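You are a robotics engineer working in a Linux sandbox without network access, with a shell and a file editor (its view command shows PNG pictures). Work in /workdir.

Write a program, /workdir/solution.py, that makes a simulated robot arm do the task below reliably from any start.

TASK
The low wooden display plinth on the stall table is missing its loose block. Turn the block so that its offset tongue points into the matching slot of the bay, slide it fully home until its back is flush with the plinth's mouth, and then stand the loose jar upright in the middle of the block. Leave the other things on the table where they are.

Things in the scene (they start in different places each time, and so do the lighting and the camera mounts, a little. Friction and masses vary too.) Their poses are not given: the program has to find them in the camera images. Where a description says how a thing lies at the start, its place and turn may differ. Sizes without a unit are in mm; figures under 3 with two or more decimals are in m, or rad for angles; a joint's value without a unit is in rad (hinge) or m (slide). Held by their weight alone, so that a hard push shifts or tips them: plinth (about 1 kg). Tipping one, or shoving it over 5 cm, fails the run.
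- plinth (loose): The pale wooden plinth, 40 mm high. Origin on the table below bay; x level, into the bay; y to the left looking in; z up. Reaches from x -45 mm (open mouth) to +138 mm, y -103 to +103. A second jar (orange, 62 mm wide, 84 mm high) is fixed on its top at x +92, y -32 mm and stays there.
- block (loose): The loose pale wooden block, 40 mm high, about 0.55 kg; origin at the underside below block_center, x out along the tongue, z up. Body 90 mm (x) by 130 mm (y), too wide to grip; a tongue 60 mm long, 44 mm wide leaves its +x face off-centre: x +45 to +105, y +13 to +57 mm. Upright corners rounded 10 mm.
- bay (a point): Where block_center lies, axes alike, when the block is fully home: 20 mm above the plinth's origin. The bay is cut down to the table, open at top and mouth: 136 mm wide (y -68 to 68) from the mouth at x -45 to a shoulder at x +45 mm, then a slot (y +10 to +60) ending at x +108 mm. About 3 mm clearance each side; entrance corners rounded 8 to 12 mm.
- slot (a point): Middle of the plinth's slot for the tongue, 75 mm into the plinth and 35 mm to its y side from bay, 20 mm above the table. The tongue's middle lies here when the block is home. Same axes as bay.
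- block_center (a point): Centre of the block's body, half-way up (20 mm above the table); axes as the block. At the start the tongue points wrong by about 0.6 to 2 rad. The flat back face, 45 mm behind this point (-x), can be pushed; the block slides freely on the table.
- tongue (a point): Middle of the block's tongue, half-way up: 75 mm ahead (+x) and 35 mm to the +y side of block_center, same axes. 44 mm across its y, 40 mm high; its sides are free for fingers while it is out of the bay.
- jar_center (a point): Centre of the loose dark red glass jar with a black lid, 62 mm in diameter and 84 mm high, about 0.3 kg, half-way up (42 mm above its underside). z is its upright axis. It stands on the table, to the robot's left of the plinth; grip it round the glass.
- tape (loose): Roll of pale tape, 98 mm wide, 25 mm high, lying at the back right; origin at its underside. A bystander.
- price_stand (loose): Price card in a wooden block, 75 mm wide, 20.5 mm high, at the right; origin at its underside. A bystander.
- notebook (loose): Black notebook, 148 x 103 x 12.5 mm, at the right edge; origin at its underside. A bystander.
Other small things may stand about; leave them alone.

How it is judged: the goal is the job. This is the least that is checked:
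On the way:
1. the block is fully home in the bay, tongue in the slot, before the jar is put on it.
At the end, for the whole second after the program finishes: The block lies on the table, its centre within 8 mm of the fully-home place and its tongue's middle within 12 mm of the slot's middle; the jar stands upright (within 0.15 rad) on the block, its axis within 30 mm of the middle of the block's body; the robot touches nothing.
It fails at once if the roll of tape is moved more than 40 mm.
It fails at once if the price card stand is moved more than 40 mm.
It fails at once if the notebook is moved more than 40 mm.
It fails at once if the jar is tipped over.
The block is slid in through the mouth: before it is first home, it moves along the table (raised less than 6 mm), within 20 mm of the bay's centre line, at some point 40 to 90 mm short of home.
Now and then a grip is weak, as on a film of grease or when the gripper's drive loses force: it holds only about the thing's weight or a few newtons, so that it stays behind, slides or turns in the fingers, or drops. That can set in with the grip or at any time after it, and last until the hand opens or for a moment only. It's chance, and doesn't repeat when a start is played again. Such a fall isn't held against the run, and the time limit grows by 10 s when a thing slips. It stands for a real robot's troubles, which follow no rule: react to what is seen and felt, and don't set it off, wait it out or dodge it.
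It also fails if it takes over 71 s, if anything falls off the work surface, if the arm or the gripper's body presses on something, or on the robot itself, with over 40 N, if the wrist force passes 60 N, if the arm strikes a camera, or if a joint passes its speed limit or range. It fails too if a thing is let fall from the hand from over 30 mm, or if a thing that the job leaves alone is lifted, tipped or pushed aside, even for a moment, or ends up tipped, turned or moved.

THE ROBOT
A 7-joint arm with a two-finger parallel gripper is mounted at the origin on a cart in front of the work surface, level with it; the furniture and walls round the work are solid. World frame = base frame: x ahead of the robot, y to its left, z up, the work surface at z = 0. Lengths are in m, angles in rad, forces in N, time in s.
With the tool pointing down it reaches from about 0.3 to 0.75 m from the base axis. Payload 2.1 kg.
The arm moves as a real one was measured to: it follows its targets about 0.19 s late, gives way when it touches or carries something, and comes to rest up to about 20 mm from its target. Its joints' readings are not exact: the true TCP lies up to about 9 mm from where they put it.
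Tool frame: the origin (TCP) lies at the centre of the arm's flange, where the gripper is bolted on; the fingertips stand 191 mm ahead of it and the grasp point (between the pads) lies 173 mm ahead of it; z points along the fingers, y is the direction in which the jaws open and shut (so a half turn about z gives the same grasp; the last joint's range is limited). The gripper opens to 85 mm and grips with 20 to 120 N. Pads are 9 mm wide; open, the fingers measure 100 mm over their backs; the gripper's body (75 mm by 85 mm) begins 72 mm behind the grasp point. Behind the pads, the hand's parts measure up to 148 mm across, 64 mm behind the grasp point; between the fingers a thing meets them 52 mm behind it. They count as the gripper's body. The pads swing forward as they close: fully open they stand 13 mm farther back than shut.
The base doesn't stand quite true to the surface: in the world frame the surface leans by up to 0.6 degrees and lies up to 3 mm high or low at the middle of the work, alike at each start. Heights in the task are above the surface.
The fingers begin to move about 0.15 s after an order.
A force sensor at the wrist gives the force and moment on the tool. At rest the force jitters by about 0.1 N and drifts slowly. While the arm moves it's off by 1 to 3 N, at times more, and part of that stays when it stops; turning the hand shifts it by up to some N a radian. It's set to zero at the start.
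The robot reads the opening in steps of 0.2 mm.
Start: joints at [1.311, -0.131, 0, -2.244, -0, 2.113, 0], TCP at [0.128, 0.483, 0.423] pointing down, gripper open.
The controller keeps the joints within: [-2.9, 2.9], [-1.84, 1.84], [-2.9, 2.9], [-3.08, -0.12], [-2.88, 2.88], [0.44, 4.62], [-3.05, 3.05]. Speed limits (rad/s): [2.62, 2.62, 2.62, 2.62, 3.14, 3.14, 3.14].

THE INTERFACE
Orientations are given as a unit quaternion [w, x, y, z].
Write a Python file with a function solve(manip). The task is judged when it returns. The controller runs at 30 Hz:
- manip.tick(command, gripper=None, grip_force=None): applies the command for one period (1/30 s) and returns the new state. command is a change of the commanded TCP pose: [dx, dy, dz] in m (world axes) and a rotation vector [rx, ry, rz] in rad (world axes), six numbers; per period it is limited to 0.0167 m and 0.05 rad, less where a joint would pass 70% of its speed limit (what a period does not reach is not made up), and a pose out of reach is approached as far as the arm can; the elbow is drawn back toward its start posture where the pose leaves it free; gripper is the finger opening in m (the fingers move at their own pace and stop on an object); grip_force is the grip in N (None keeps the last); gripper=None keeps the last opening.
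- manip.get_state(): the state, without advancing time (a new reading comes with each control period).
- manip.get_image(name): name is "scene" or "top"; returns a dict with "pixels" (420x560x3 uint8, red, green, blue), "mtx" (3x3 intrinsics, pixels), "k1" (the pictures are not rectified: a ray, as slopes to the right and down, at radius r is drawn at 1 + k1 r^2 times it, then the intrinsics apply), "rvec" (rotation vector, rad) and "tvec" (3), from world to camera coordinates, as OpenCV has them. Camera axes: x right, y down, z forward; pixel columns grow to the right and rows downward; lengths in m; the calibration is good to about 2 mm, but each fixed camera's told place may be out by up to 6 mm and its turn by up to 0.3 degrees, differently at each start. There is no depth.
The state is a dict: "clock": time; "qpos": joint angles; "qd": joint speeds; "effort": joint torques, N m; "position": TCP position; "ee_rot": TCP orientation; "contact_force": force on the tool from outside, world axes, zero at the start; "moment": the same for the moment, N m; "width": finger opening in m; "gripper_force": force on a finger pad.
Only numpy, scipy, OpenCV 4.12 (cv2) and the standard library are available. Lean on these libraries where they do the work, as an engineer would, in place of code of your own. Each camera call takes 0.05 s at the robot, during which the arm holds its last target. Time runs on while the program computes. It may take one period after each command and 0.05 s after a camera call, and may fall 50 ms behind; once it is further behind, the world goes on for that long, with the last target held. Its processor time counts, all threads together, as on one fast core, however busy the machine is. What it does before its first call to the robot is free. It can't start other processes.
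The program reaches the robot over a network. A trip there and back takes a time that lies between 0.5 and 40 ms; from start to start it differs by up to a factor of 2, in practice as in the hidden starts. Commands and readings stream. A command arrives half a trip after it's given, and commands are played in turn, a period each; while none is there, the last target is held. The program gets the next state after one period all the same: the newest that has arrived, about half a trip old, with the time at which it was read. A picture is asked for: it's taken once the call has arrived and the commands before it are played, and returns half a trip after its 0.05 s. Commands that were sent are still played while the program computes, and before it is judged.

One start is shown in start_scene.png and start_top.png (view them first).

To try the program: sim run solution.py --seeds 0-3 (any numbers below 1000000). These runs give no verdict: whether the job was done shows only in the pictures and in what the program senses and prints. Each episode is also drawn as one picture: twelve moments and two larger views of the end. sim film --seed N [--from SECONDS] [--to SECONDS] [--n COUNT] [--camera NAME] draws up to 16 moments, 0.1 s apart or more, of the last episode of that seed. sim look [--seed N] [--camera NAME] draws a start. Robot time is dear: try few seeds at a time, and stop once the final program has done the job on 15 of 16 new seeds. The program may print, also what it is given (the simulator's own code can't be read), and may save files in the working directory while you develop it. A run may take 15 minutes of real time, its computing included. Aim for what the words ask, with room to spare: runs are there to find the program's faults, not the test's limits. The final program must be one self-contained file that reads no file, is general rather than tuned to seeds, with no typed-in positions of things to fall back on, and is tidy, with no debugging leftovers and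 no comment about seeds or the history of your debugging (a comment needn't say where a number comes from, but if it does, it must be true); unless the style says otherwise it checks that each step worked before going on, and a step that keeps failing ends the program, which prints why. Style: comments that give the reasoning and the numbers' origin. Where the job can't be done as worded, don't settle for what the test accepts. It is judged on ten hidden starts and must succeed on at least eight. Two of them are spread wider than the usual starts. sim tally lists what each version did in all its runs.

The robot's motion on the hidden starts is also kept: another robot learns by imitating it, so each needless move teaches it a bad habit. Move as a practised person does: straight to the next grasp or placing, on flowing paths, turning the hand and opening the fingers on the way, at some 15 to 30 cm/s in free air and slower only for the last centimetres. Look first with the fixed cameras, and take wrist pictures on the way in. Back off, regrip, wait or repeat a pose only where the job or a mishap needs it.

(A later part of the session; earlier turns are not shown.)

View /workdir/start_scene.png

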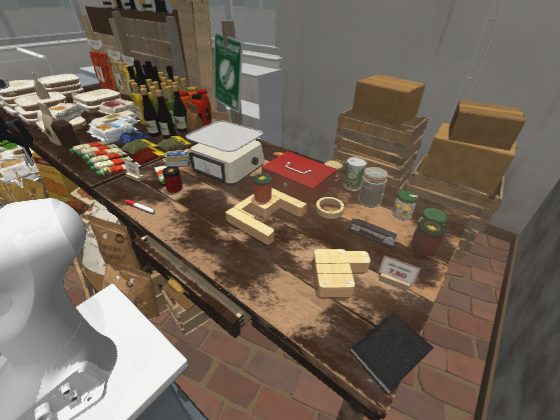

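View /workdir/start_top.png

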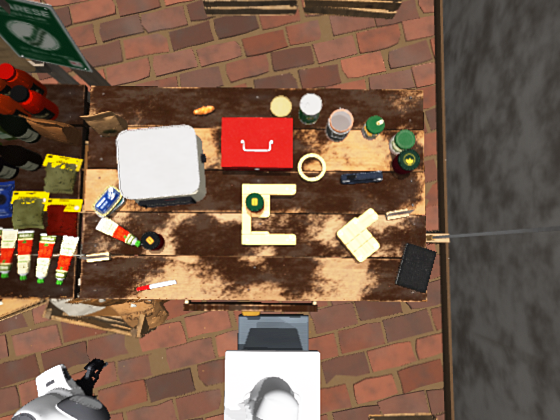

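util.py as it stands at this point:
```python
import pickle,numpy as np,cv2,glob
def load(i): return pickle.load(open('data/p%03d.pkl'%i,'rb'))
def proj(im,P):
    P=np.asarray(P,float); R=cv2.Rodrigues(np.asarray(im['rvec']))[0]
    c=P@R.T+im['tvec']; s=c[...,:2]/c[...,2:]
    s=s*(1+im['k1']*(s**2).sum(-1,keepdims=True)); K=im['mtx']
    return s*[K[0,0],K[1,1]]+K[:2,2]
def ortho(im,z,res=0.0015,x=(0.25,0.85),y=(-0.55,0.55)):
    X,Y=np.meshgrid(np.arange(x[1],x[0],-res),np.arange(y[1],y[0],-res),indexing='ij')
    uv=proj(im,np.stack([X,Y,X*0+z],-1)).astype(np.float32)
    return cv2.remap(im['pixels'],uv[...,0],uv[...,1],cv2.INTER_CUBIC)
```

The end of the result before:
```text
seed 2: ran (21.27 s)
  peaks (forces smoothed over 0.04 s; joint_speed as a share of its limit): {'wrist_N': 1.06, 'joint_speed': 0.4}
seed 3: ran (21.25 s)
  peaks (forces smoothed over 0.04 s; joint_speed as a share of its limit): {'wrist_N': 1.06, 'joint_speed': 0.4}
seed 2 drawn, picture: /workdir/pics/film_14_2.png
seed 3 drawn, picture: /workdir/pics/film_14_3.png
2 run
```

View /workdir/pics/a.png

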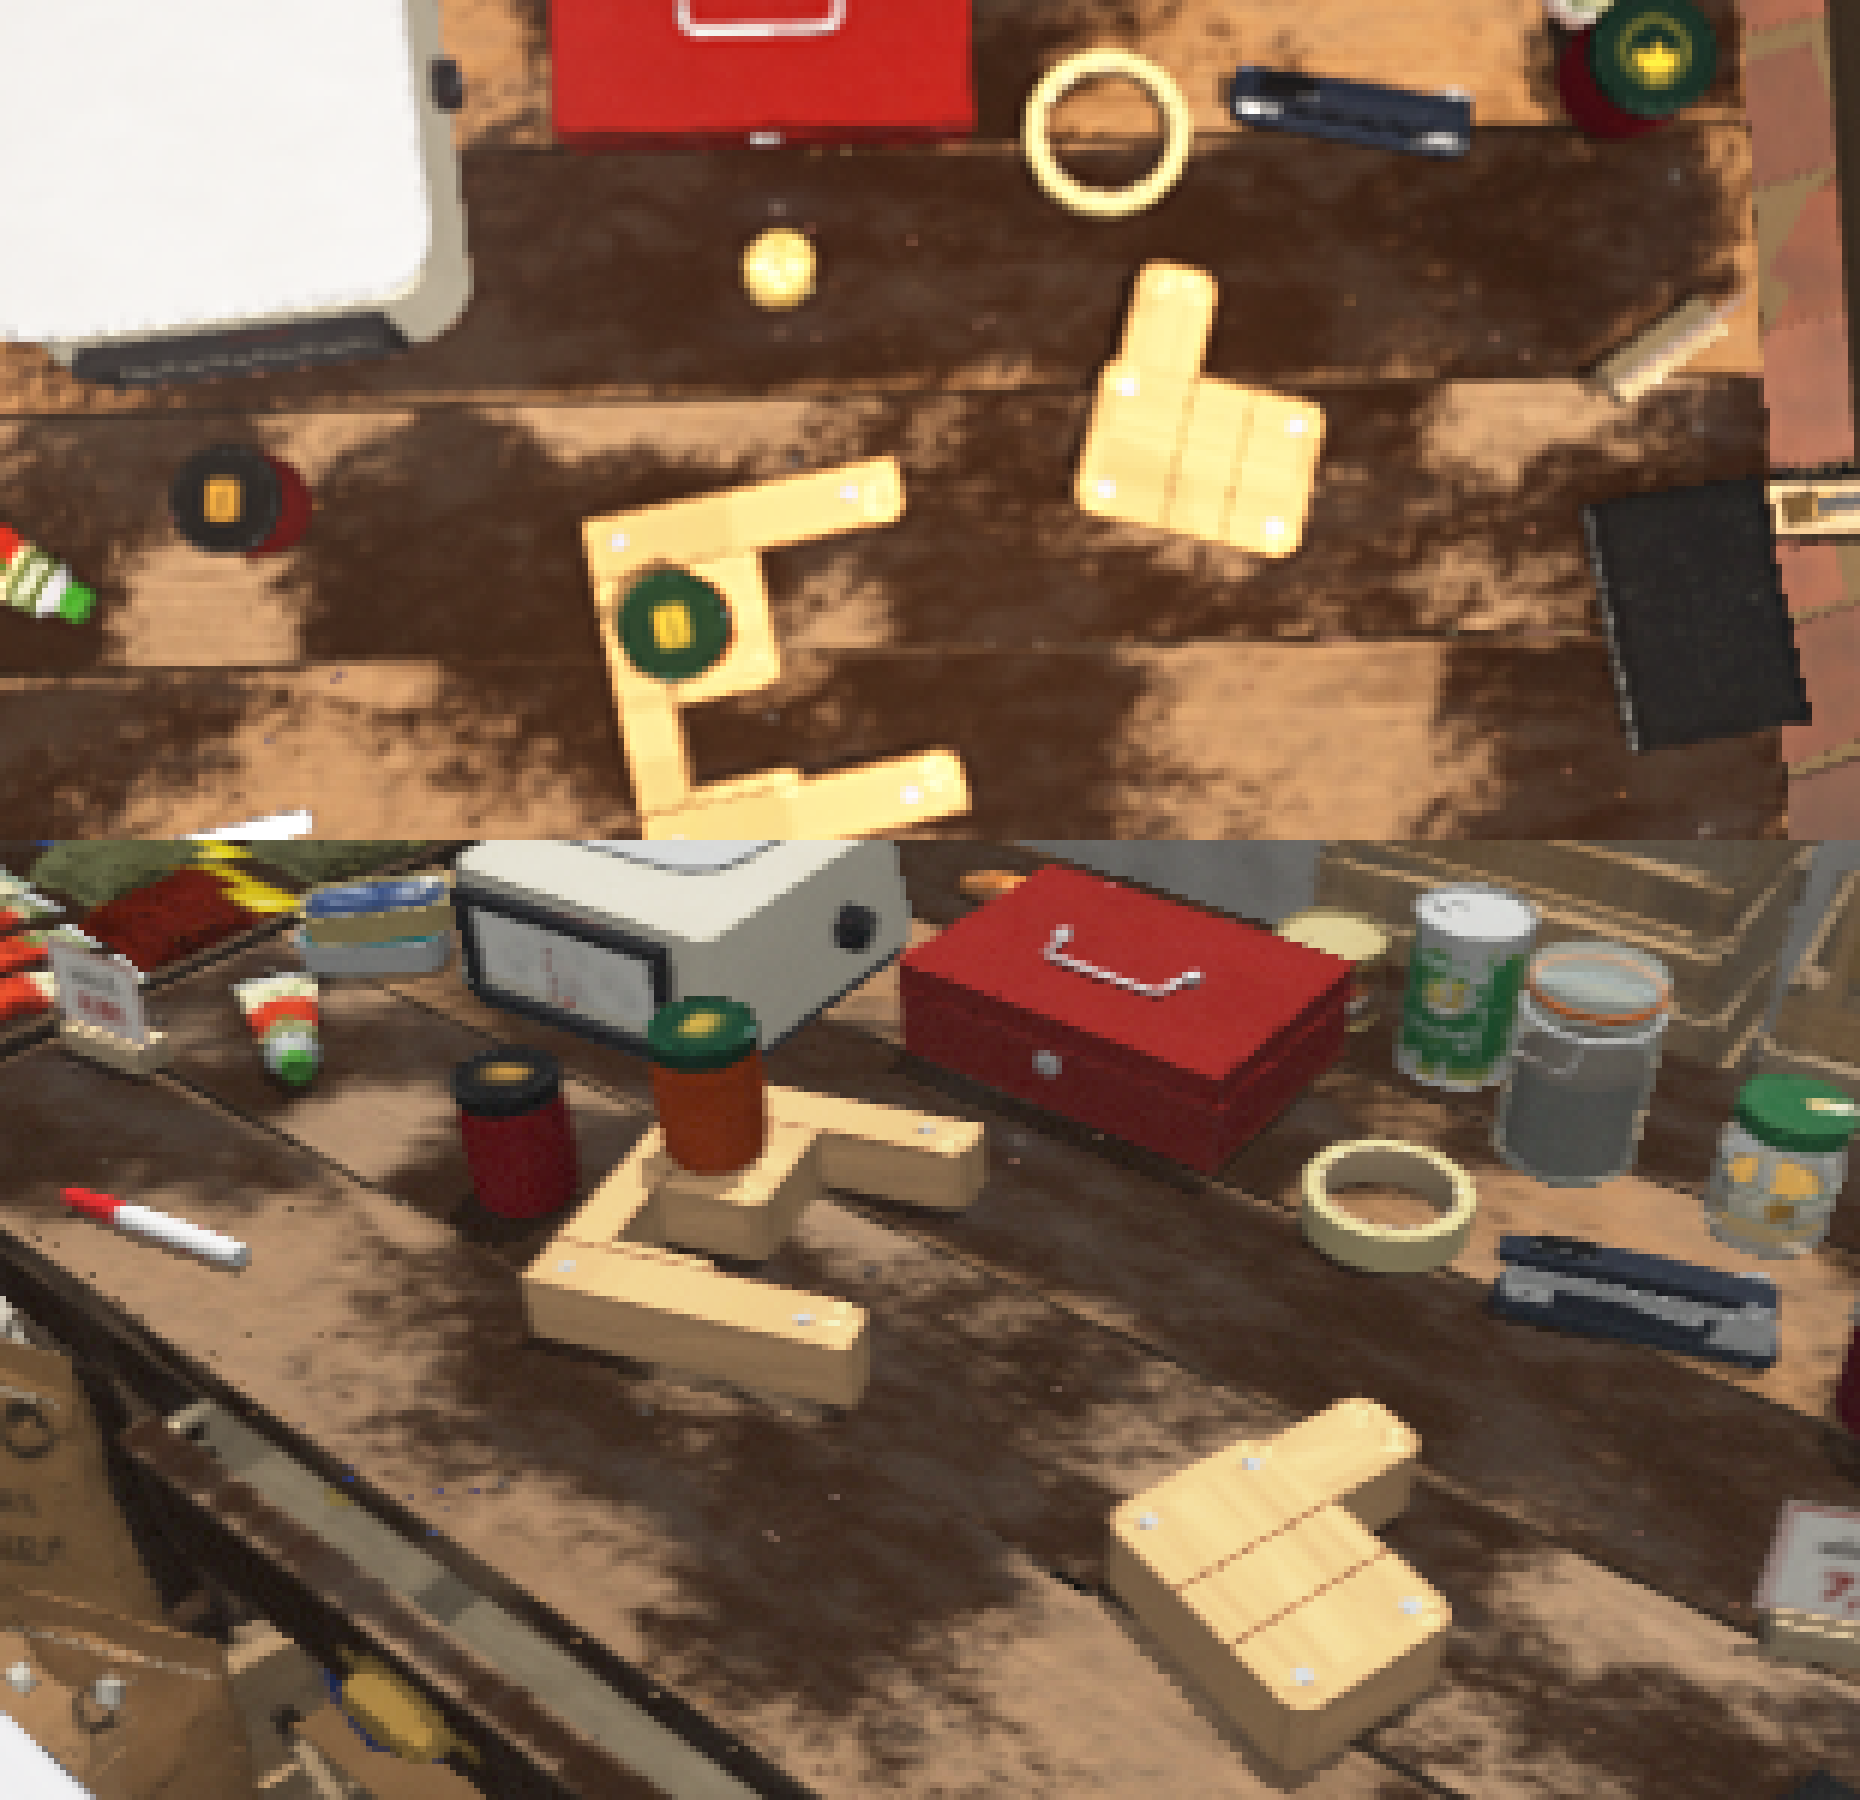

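```bash
cd /workdir; cat > an.py <<'E'
import pickle,numpy as np,cv2
from util import *
from scipy.spatial.transform import Rotation as Ro
np.set_printoptions(precision=1,suppress=True,linewidth=200)
for f in (0,1):
  L,I=pickle.load(open(f'log/m{f}.pkl','rb'))
  T=np.array([l[2]['clock'] for l in L]);
  for i,(p,y,s) in enumerate(L):
    if (f==0 and i%6==0) or (f==1 and i+1 in [k[0] for k in I]):
      j=max(i-6,0)
      R=Ro.from_quat(s['ee_rot'],scalar_first=True); Rd=Ro.from_euler('z',L[j][1])*Ro.from_euler('x',np.pi)
      print(i,'%.2f'%s['clock'],p*1e3,'err',(s['position']-L[j][0])*1e3,'rot mrad',(R*Rd.inv()).as_rotvec()*1e3,'F',s['contact_force'],'w %.1f %.1f'%(s['width']*1e3,s['gripper_force']))
L,I=pickle.load(open(f'log/m0.pkl','rb'))
rows=[]
for k in (1,4,7):
  r=[]
  for im in I[k][1:]:
    s=L[I[k][0]-1][2]; R=Ro.from_quat(s['ee_rot'],scalar_first=True)
    a=cv2.resize(im['pixels'],None,fx=1.6,fy=1.6,interpolation=cv2.INTER_CUBIC)
    for sg in(-1,1):
      u=proj(im,s['position']+R.apply([0,sg*s['width']/2,.191]))*1.6+.3; cv2.circle(a,tuple(u.round().astype(int)),2,(0,255,255),-1)
    r.append(a)
  rows.append(np.hstack(r))
cv2.imwrite('pics/a.png',np.vstack(rows)[...,::-1])
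E
python3 an.py
```

View /workdir/pics/a.png

View /workdir/pics/film_14_2.png

```text
0 0.03 [128. 483. 423.] err [ 0.4  0.2 -2.2] rot mrad [-3.8  1.   0. ] F [ 0. -0. -0.] w 85.5 0.0
6 0.23 [129.6 480.1 422.7] err [ 0.4  0.2 -2.2] rot mrad [-3.7  1.  -0. ] F [-0.1 -0.3 -0.1] w 85.5 0.0
12 0.42 [136.9 466.6 421.5] err [-0.   2.3 -2.8] rot mrad [-5.6  1.8  3.1] F [-0.3  0.5 -0.3] w 85.5 0.0
18 0.62 [152.9 437.4 418.8] err [-0.   9.  -6.6] rot mrad [-15.9   7.3  11.5] F [-0.8  1.   0.9] w 85.5 0.0
24 0.82 [178.2 390.8 414.5] err [ 1.7 14.6 -8.2] rot mrad [-25.5  17.2  19.3] F [-0.   2.4 -1.6] w 85.5 0.0
30 1.02 [212.3 328.2 408.7] err [ 5.6 17.1 -6.6] rot mrad [-28.1  26.7  23.1] F [-0.8  2.1 -0.1] w 85.5 0.0
36 1.23 [253.3 253.  401.8] err [ 9.7 16.6 -4.7] rot mrad [-28.1  28.7  24.6] F [-0.5  0.1 -0.3] w 85.5 0.0
42 1.43 [298.5 169.9 394.1] err [11.7 13.5 -3.6] rot mrad [-23.   26.2  11.5] F [1.5 0.2 1.3] w 85.5 0.0
48 1.62 [344.8  84.9 386.3] err [ 8.7  9.1 -2.5] rot mrad [-15.   24.4  -3.9] F [-0.8 -1.   0.8] w 85.5 0.0
54 1.82 [389.    3.8 378.8] err [ 0.7  5.5 -0.8] rot mrad [ 6.7 16.7 -4.3] F [ 0.9 -1.8  0.6] w 85.5 0.0
60 2.02 [427.9 -67.7 372.2] err [-12.4   4.8   0.5] rot mrad [33.6 -0.6 -3.1] F [-1.4 -0.6  1. ] w 85.5 0.0
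66 2.23 [ 459.3 -125.2  366.9] err [-17.7   5.5   2.7] rot mrad [ 29.  -13.2  -0.7] F [ 0.9 -2.2  0.4] w 85.5 0.0
72 2.42 [ 481.5 -166.   363.1] err [-17.4   6.4   2.8] rot mrad [ 26.7 -12.3  -3.8] F [ 0.5 -3.2  1.5] w 85.5 0.0
78 2.62 [ 494.4 -189.7  360.9] err [-14.2   6.8   1.2] rot mrad [16.3 -6.2 -6.1] F [ 2.1 -2.1 -1.8] w 85.5 0.0
84 2.83 [ 499.4 -198.9  360.1] err [-10.5   4.7  -1.6] rot mrad [ 2.8 -1.9 -9.2] F [ 0.5 -1.7  0.1] w 85.5 0.0
90 3.02 [ 500. -200.  360.] err [-7.   3.8 -3.9] rot mrad [ -7.    1.4 -11.3] F [ 0.3 -2.3 -0.1] w 85.5 0.0
96 3.23 [ 500. -200.  360.] err [-4.9  3.9 -4.7] rot mrad [ -9.4   2.6 -10.3] F [ 0.3 -1.9  0. ] w 85.5 0.0
102 3.42 [ 500. -200.  360.] err [-4.5  3.8 -4.7] rot mrad [-7.9  1.8 -9.9] F [ 0.  -1.7 -0.3] w 85.5 0.0
108 3.62 [ 500. -200.  360.] err [-4.4  3.6 -4.9] rot mrad [ -6.2   1.4 -10.1] F [ 0.  -1.8 -0.3] w 85.5 0.0
114 3.83 [ 500. -200.  360.] err [-4.2  3.6 -5.1] rot mrad [-4.7  1.1 -9.9] F [ 0.1 -1.7 -0.2] w 85.5 0.0
120 4.17 [ 500. -200.  360.] err [-4.   3.5 -5.4] rot mrad [ -2.3   0.6 -10. ] F [ 0.1 -1.6 -0.1] w 85.5 0.0
126 4.38 [ 500.  -200.   349.3] err [-4.   3.4 -5.5] rot mrad [ -1.6   0.6 -10. ] F [ 0.  -1.8 -0.2] w 78.2 0.0
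132 4.58 [ 500.  -200.   319.6] err [-3.5  3.2  0.4] rot mrad [ -1.8   6.4 -10.1] F [-0.  -1.3  1. ] w 48.3 0.0
138 4.78 [ 500.  -200.   294.5] err [-1.4  2.8  6.3] rot mrad [ -6.9   9.3 -13.2] F [-0.2 -1.8 -0.1] w 43.9 0.0
144 4.97 [ 500. -200.  290.] err [-0.5  3.1  0.6] rot mrad [ -9.5  19.3 -13.2] F [-0.3 -1.4 -1.1] w 43.9 0.0
150 5.17 [ 500. -200.  290.] err [ 0.3  2.8 -5.6] rot mrad [-10.4  24.2 -13. ] F [ 0.2 -1.9 -0.8] w 43.9 0.0
156 5.38 [ 500. -200.  290.] err [ 0.3  2.2 -5.9] rot mrad [ -8.   21.6 -14.2] F [ 0.2 -1.7 -0.4] w 43.9 0.0
162 5.58 [ 500. -200.  290.] err [ 0.3  2.  -6.3] rot mrad [ -5.   20.4 -14.7] F [ 0.3 -1.7 -0.1] w 43.9 0.0
168 5.78 [ 500. -200.  290.] err [ 0.4  2.1 -6.6] rot mrad [ -2.2  19.4 -14.8] F [ 0.6 -1.8 -0.1] w 43.9 0.0
174 6.13 [ 500.1 -200.   290. ] err [ 0.4  2.  -7.1] rot mrad [  2.   17.8 -15.3] F [ 0.3 -1.6 -0. ] w 43.9 0.0
180 6.33 [ 508.8 -200.   290. ] err [ 0.4  2.1 -7.2] rot mrad [  3.   17.2 -15.3] F [ 0.1 -1.7 -0.4] w 36.8 0.0
186 6.53 [ 519.6 -200.   290. ] err [-5.   3.5 -4.8] rot mrad [  3.1  10.2 -10.7] F [-0.9 -1.6 -0.2] w 6.8 0.0
192 6.73 [ 520. -200.  290.] err [-7.6  4.5 -1.4] rot mrad [-0.3 -1.6 -3.4] F [ 0.7 -1.3  0.1] w 0.0 0.0
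198 6.93 [ 520. -200.  290.] err [-5.3  4.1 -3. ] rot mrad [ 0.5 -1.4 -2.3] F [ 0.3 -1.6 -0.2] w 0.0 0.0
204 7.13 [ 520. -200.  290.] err [-5.2  3.5 -3.7] rot mrad [ 2.6 -1.1 -3.5] F [ 0.1 -1.8 -0.3] w 0.0 0.0
210 7.33 [ 520. -200.  290.] err [-5.1  3.4 -3.7] rot mrad [ 4.2 -2.1 -3.6] F [-0.1 -1.9 -0. ] w 0.0 0.0
216 7.53 [ 520. -200.  290.] err [-5.   3.5 -3.7] rot mrad [ 6.  -2.7 -3.7] F [ 0.2 -1.8 -0.3] w 0.0 0.0
222 7.89 [ 520. -198.  290.] err [-5.   3.4 -3.8] rot mrad [ 8.1 -3.3 -4.1] F [ 0.  -1.7 -0.3] w 0.0 0.0
228 8.09 [ 520. -195.  290.] err [-4.5  2.7 -3.9] rot mrad [ 9.3 -3.6 -1.5] F [ 0.2 -1.9  0.1] w 22.2 0.0
234 8.29 [ 520. -195.  290.] err [-3.4  2.6 -4. ] rot mrad [10.4 -3.8  4.6] F [ 0.1 -1.5  0.1] w 52.1 0.0
240 8.49 [ 520. -195.  290.] err [-3.4  2.6 -4.1] rot mrad [10.5 -3.7  5.8] F [ 0.1 -1.8 -0.1] w 82.1 0.0
246 8.69 [ 520. -195.  290.] err [-3.6  2.2 -4.1] rot mrad [10.6 -3.5  6.1] F [ 0.2 -1.6 -0.2] w 85.0 0.0
252 8.89 [ 520. -195.  290.] err [-3.6  2.2 -4.1] rot mrad [10.8 -3.6  7. ] F [ 0.3 -1.6 -0.4] w 85.0 0.0
258 9.25 [ 520. -195.  290.] err [-3.6  2.1 -4.3] rot mrad [11.2 -3.3  8.3] F [ 0.  -1.6 -0.2] w 85.0 0.0
264 9.45 [ 520.  -193.7  290. ] err [-3.6  2.1 -4.3] rot mrad [11.1 -3.2  8.9] F [ 0.1 -1.9 -0.3] w 77.8 0.0
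270 9.65 [ 520.  -188.2  290. ] err [-3.   2.4 -4.4] rot mrad [ 8.3 -1.8 -3.4] F [-0.  -2.1 -0.3] w 47.9 0.0
276 9.85 [ 520.  -177.3  290. ] err [-0.8  3.  -4.5] rot mrad [  5.9  -0.4 -21.3] F [ 0.4 -2.5  0.2] w 43.9 0.0
282 10.05 [ 520.  -162.1  290. ] err [ 2.4  1.7 -4.7] rot mrad [  6.5   0.  -32.7] F [ 0.6 -1.  -0.7] w 43.9 0.0
288 10.25 [ 520.  -144.5  290. ] err [ 5.4  0.5 -6.5] rot mrad [  9.    4.1 -43.6] F [ 0.9 -2.  -0.1] w 43.9 0.0
294 10.45 [ 520.  -127.5  290. ] err [ 7.4  0.4 -9.3] rot mrad [ 12.7  11.2 -52. ] F [-0.8 -1.2 -0.9] w 43.9 0.0
300 10.65 [ 520.  -113.5  290. ] err [ 7.9  0.7 -9.8] rot mrad [ 14.8  15.4 -55.9] F [-1.2 -0.4 -1.7] w 43.9 0.0
306 10.85 [ 520.  -104.4  290. ] err [ 7.4  0.6 -9.1] rot mrad [ 15.8  17.5 -55.2] F [ 0.8  0.7 -0.9] w 43.9 0.0
312 11.05 [ 520.  -100.5  290. ] err [ 6.5 -0.1 -8.7] rot mrad [ 16.2  19.  -49.7] F [-0.4  0.3  0.2] w 43.9 0.0
318 11.25 [ 520. -100.  290.] err [ 5.9 -1.3 -8.6] rot mrad [ 16.4  19.8 -40.7] F [-0.6  0.4 -0.2] w 43.9 0.0
324 11.45 [ 520. -100.  290.] err [ 5.6 -1.7 -8.7] rot mrad [ 16.4  19.9 -30. ] F [-0.5  0.2 -0.2] w 43.9 0.0
330 11.65 [ 520. -100.  290.] err [ 5.7 -1.3 -8.7] rot mrad [ 16.5  20.  -26.2] F [-0.2 -0.2 -0.3] w 43.9 0.0
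336 11.85 [ 520. -100.  290.] err [ 5.9 -0.3 -8.7] rot mrad [ 16.4  20.1 -24.2] F [-0.3 -0.  -0.4] w 43.9 0.0
342 12.05 [ 520. -100.  290.] err [ 5.9 -0.  -8.8] rot mrad [ 15.4  20.4 -23.6] F [-0.3 -0.1 -0.4] w 43.9 0.0
348 12.41 [ 520. -100.  290.] err [ 5.9 -0.2 -8.8] rot mrad [ 13.5  20.7 -23. ] F [-0.1 -0.2 -0.2] w 43.9 0.0
354 12.61 [ 520.  -100.   300.7] err [ 5.9 -0.2 -8.7] rot mrad [ 13.   20.5 -22.7] F [-0.3  0.1 -0.5] w 51.2 0.0
360 12.81 [ 520.  -100.   330.4] err [  6.4  -0.4 -12.6] rot mrad [  9.    9.  -21.6] F [-0.1  0.1 -0.4] w 81.2 0.0
366 13.01 [ 520.  -100.   355.5] err [  4.4  -0.2 -18.4] rot mrad [  2.7   1.5 -19.9] F [-0.1  0.5 -0.5] w 85.0 0.0
372 13.21 [ 520. -100.  360.] err [  2.4   0.3 -12.6] rot mrad [ -3.9  -5.6 -18.7] F [-1.   0.6  0.5] w 85.0 0.0
378 13.41 [ 520. -100.  360.] err [ 0.7  0.8 -6.8] rot mrad [ -6.5  -9.3 -18.3] F [-0.2 -0.1  0.1] w 85.0 0.0
384 13.61 [ 520. -100.  360.] err [ 0.5  0.7 -7. ] rot mrad [ -6.4  -7.5 -18.4] F [-0.2  0.2 -0.6] w 85.0 0.0
390 13.81 [ 520. -100.  360.] err [ 0.4  0.6 -7. ] rot mrad [ -6.5  -7.3 -18.3] F [-0.3  0.  -0.3] w 85.0 0.0
396 14.01 [ 520. -100.  360.] err [ 0.4  0.6 -7. ] rot mrad [ -6.6  -7.3 -18.3] F [-0.2  0.2 -0.3] w 85.0 0.0
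402 14.37 [ 520. -100.  360.] err [ 0.5  0.6 -7. ] rot mrad [ -6.8  -7.3 -18.2] F [-0.1  0.3 -0.3] w 85.0 0.0
408 14.57 [519.7 -96.5 360. ] err [ 0.4  0.7 -7. ] rot mrad [ -6.9  -7.2 -18.1] F [-0.1  0.1 -0.5] w 85.0 0.0
414 14.77 [518.4 -80.3 360. ] err [ 1.1 -0.2 -7.1] rot mrad [ -6.8  -6.6 -13.1] F [-0.7 -0.3 -0.3] w 85.0 0.0
420 14.97 [515.7 -46.5 360. ] err [ 4.2 -4.3 -7.5] rot mrad [-5.9 -4.7  8.2] F [-0.8 -0.2  0. ] w 85.0 0.0
426 15.17 [511.6   4.9 360. ] err [ 8.3 -7.3 -9.7] rot mrad [-2.7  0.4 17.7] F [ 0.3 -0.4  1.9] w 85.0 0.0
432 15.37 [506.4  70.4 360. ] err [ 10.2  -5.1 -10.2] rot mrad [-0.5  3.7 21.1] F [1.1 0.3 0. ] w 85.0 0.0
438 15.57 [500.5 143.8 360. ] err [ 9.  -2.6 -8.9] rot mrad [ 0.   2.4 23.2] F [ 0.1 -0.7 -0.3] w 85.0 0.0
444 15.77 [494.6 217.8 360. ] err [ 0.4 -2.8 -8. ] rot mrad [ 1.1  0.7 22.8] F [-0.5 -0.4 -1.6] w 85.0 0.0
450 15.97 [489.2 285.  360. ] err [-8.1 -4.6 -3.2] rot mrad [ 12.6 -10.3  19.6] F [ 0.4 -1.6 -0.8] w 85.0 0.0
456 16.17 [484.9 339.1 360. ] err [-10.8  -6.7  -1.8] rot mrad [ 18.3 -11.9  18.9] F [-0.5 -0.  -0.6] w 85.0 0.0
462 16.37 [481.9 375.9 360. ] err [-10.1  -7.7  -2.9] rot mrad [20.1 -8.5 18.4] F [-1.1 -0.1  0.5] w 85.0 0.0
468 16.57 [480.4 394.9 360. ] err [-8.9 -6.3 -4.4] rot mrad [22.7 -2.9 18.5] F [0.1 0.5 0.6] w 85.0 0.0
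474 16.77 [480.  399.9 360. ] err [-7.2 -4.3 -5.4] rot mrad [24.8  1.7 18.3] F [-0.3  0.6 -0.1] w 85.0 0.0
480 16.97 [480. 400. 360.] err [-4.5 -3.8 -6.1] rot mrad [22.4  1.6 17.6] F [-0.4  0.4  0.2] w 85.0 0.0
486 17.17 [480. 400. 360.] err [-2.9 -4.2 -6. ] rot mrad [17.9 -1.9 15.2] F [-0.1  0.3 -0.5] w 85.0 0.0
492 17.37 [480. 400. 360.] err [-2.5 -4.2 -6.3] rot mrad [13.6 -5.2 14.8] F [-0.4  0.  -0.1] w 85.0 0.0
498 17.57 [480. 400. 360.] err [-2.4 -3.9 -6.5] rot mrad [ 9.7 -8.2 15. ] F [-0.5  0.4 -0.2] w 85.0 0.0
504 17.77 [480. 400. 360.] err [-2.2 -3.7 -6.7] rot mrad [  6.  -11.   14.8] F [-0.1  0.3 -0. ] w 85.0 0.0
510 18.12 [480.  400.  358.2] err [-2.1 -3.5 -7. ] rot mrad [  2.7 -13.4  13.6] F [-0.5  0.2 -0.1] w 85.0 0.0
516 18.32 [480.  400.  342.7] err [-2.1 -3.5 -5.9] rot mrad [  1.6 -12.9  11.6] F [0.  0.4 0.7] w 85.0 0.0
522 18.52 [480.  400.  320.5] err [-1.8 -3.3  0.2] rot mrad [-8.4 -2.3 11.1] F [0.7 0.5 1. ] w 85.0 0.0
528 18.73 [480.  400.  310.3] err [ 0.  -1.8  1.3] rot mrad [-12.6   5.6  11.1] F [ 0.2  0.7 -1. ] w 85.0 0.0
534 18.93 [480. 400. 310.] err [ 1.2 -1.1 -4.4] rot mrad [-15.6  10.   10.6] F [-0.   0.1 -0.4] w 85.0 0.0
540 19.12 [480. 400. 310.] err [ 1.3 -0.7 -5.7] rot mrad [-15.5   9.5   8.7] F [-0.4  0.1  0. ] w 85.0 0.0
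546 19.32 [480. 400. 310.] err [ 1.1 -0.5 -5.9] rot mrad [-15.5   8.9   6.8] F [-0.3 -0.  -0.1] w 85.0 0.0
552 19.52 [480. 400. 310.] err [ 1.1 -0.3 -6.1] rot mrad [-15.8   8.7   4.7] F [-0.1 -0.1 -0.2] w 85.0 0.0
558 19.73 [480. 400. 310.] err [ 1.  -0.3 -6.2] rot mrad [-16.1   8.5   2.8] F [-0.3  0.1  0. ] w 85.0 0.0
119 3.99 [ 500. -200.  360.] err [-4.1  3.6 -5.3] rot mrad [-3.4  0.9 -9.9] F [-1.7 -0.9  0.1] w 85.5 0.0
173 5.95 [ 500. -200.  290.] err [ 0.4  2.  -6.9] rot mrad [ -0.1  18.5 -15. ] F [-2.1 -0.9  0.2] w 43.9 0.0
218 7.61 [ 520. -200.  290.] err [-5.   3.5 -3.7] rot mrad [ 6.5 -2.9 -3.7] F [-1.8 -0.9  0.4] w 0.0 0.0
257 9.07 [ 520. -195.  290.] err [-3.6  2.1 -4.2] rot mrad [11.  -3.5  7.8] F [-1.7 -1.3 -0.1] w 85.0 0.0
347 12.22 [ 520. -100.  290.] err [ 5.9 -0.2 -8.8] rot mrad [ 14.5  20.6 -23.3] F [ 0.5 -0.1 -0.1] w 43.9 0.0
401 14.18 [ 520. -100.  360.] err [ 0.5  0.6 -7. ] rot mrad [ -6.7  -7.2 -18.3] F [ 0.2  0.3 -0.2] w 85.0 0.0
506 17.84 [480. 400. 360.] err [-2.2 -3.7 -6.8] rot mrad [  4.9 -11.9  14.8] F [0.  0.5 0.2] w 85.0 0.0
560 19.80 [480. 400. 310.] err [ 1.  -0.2 -6.2] rot mrad [-16.2   8.5   2.4] F [0.1 0.3 0.2] w 85.0 0.0
```

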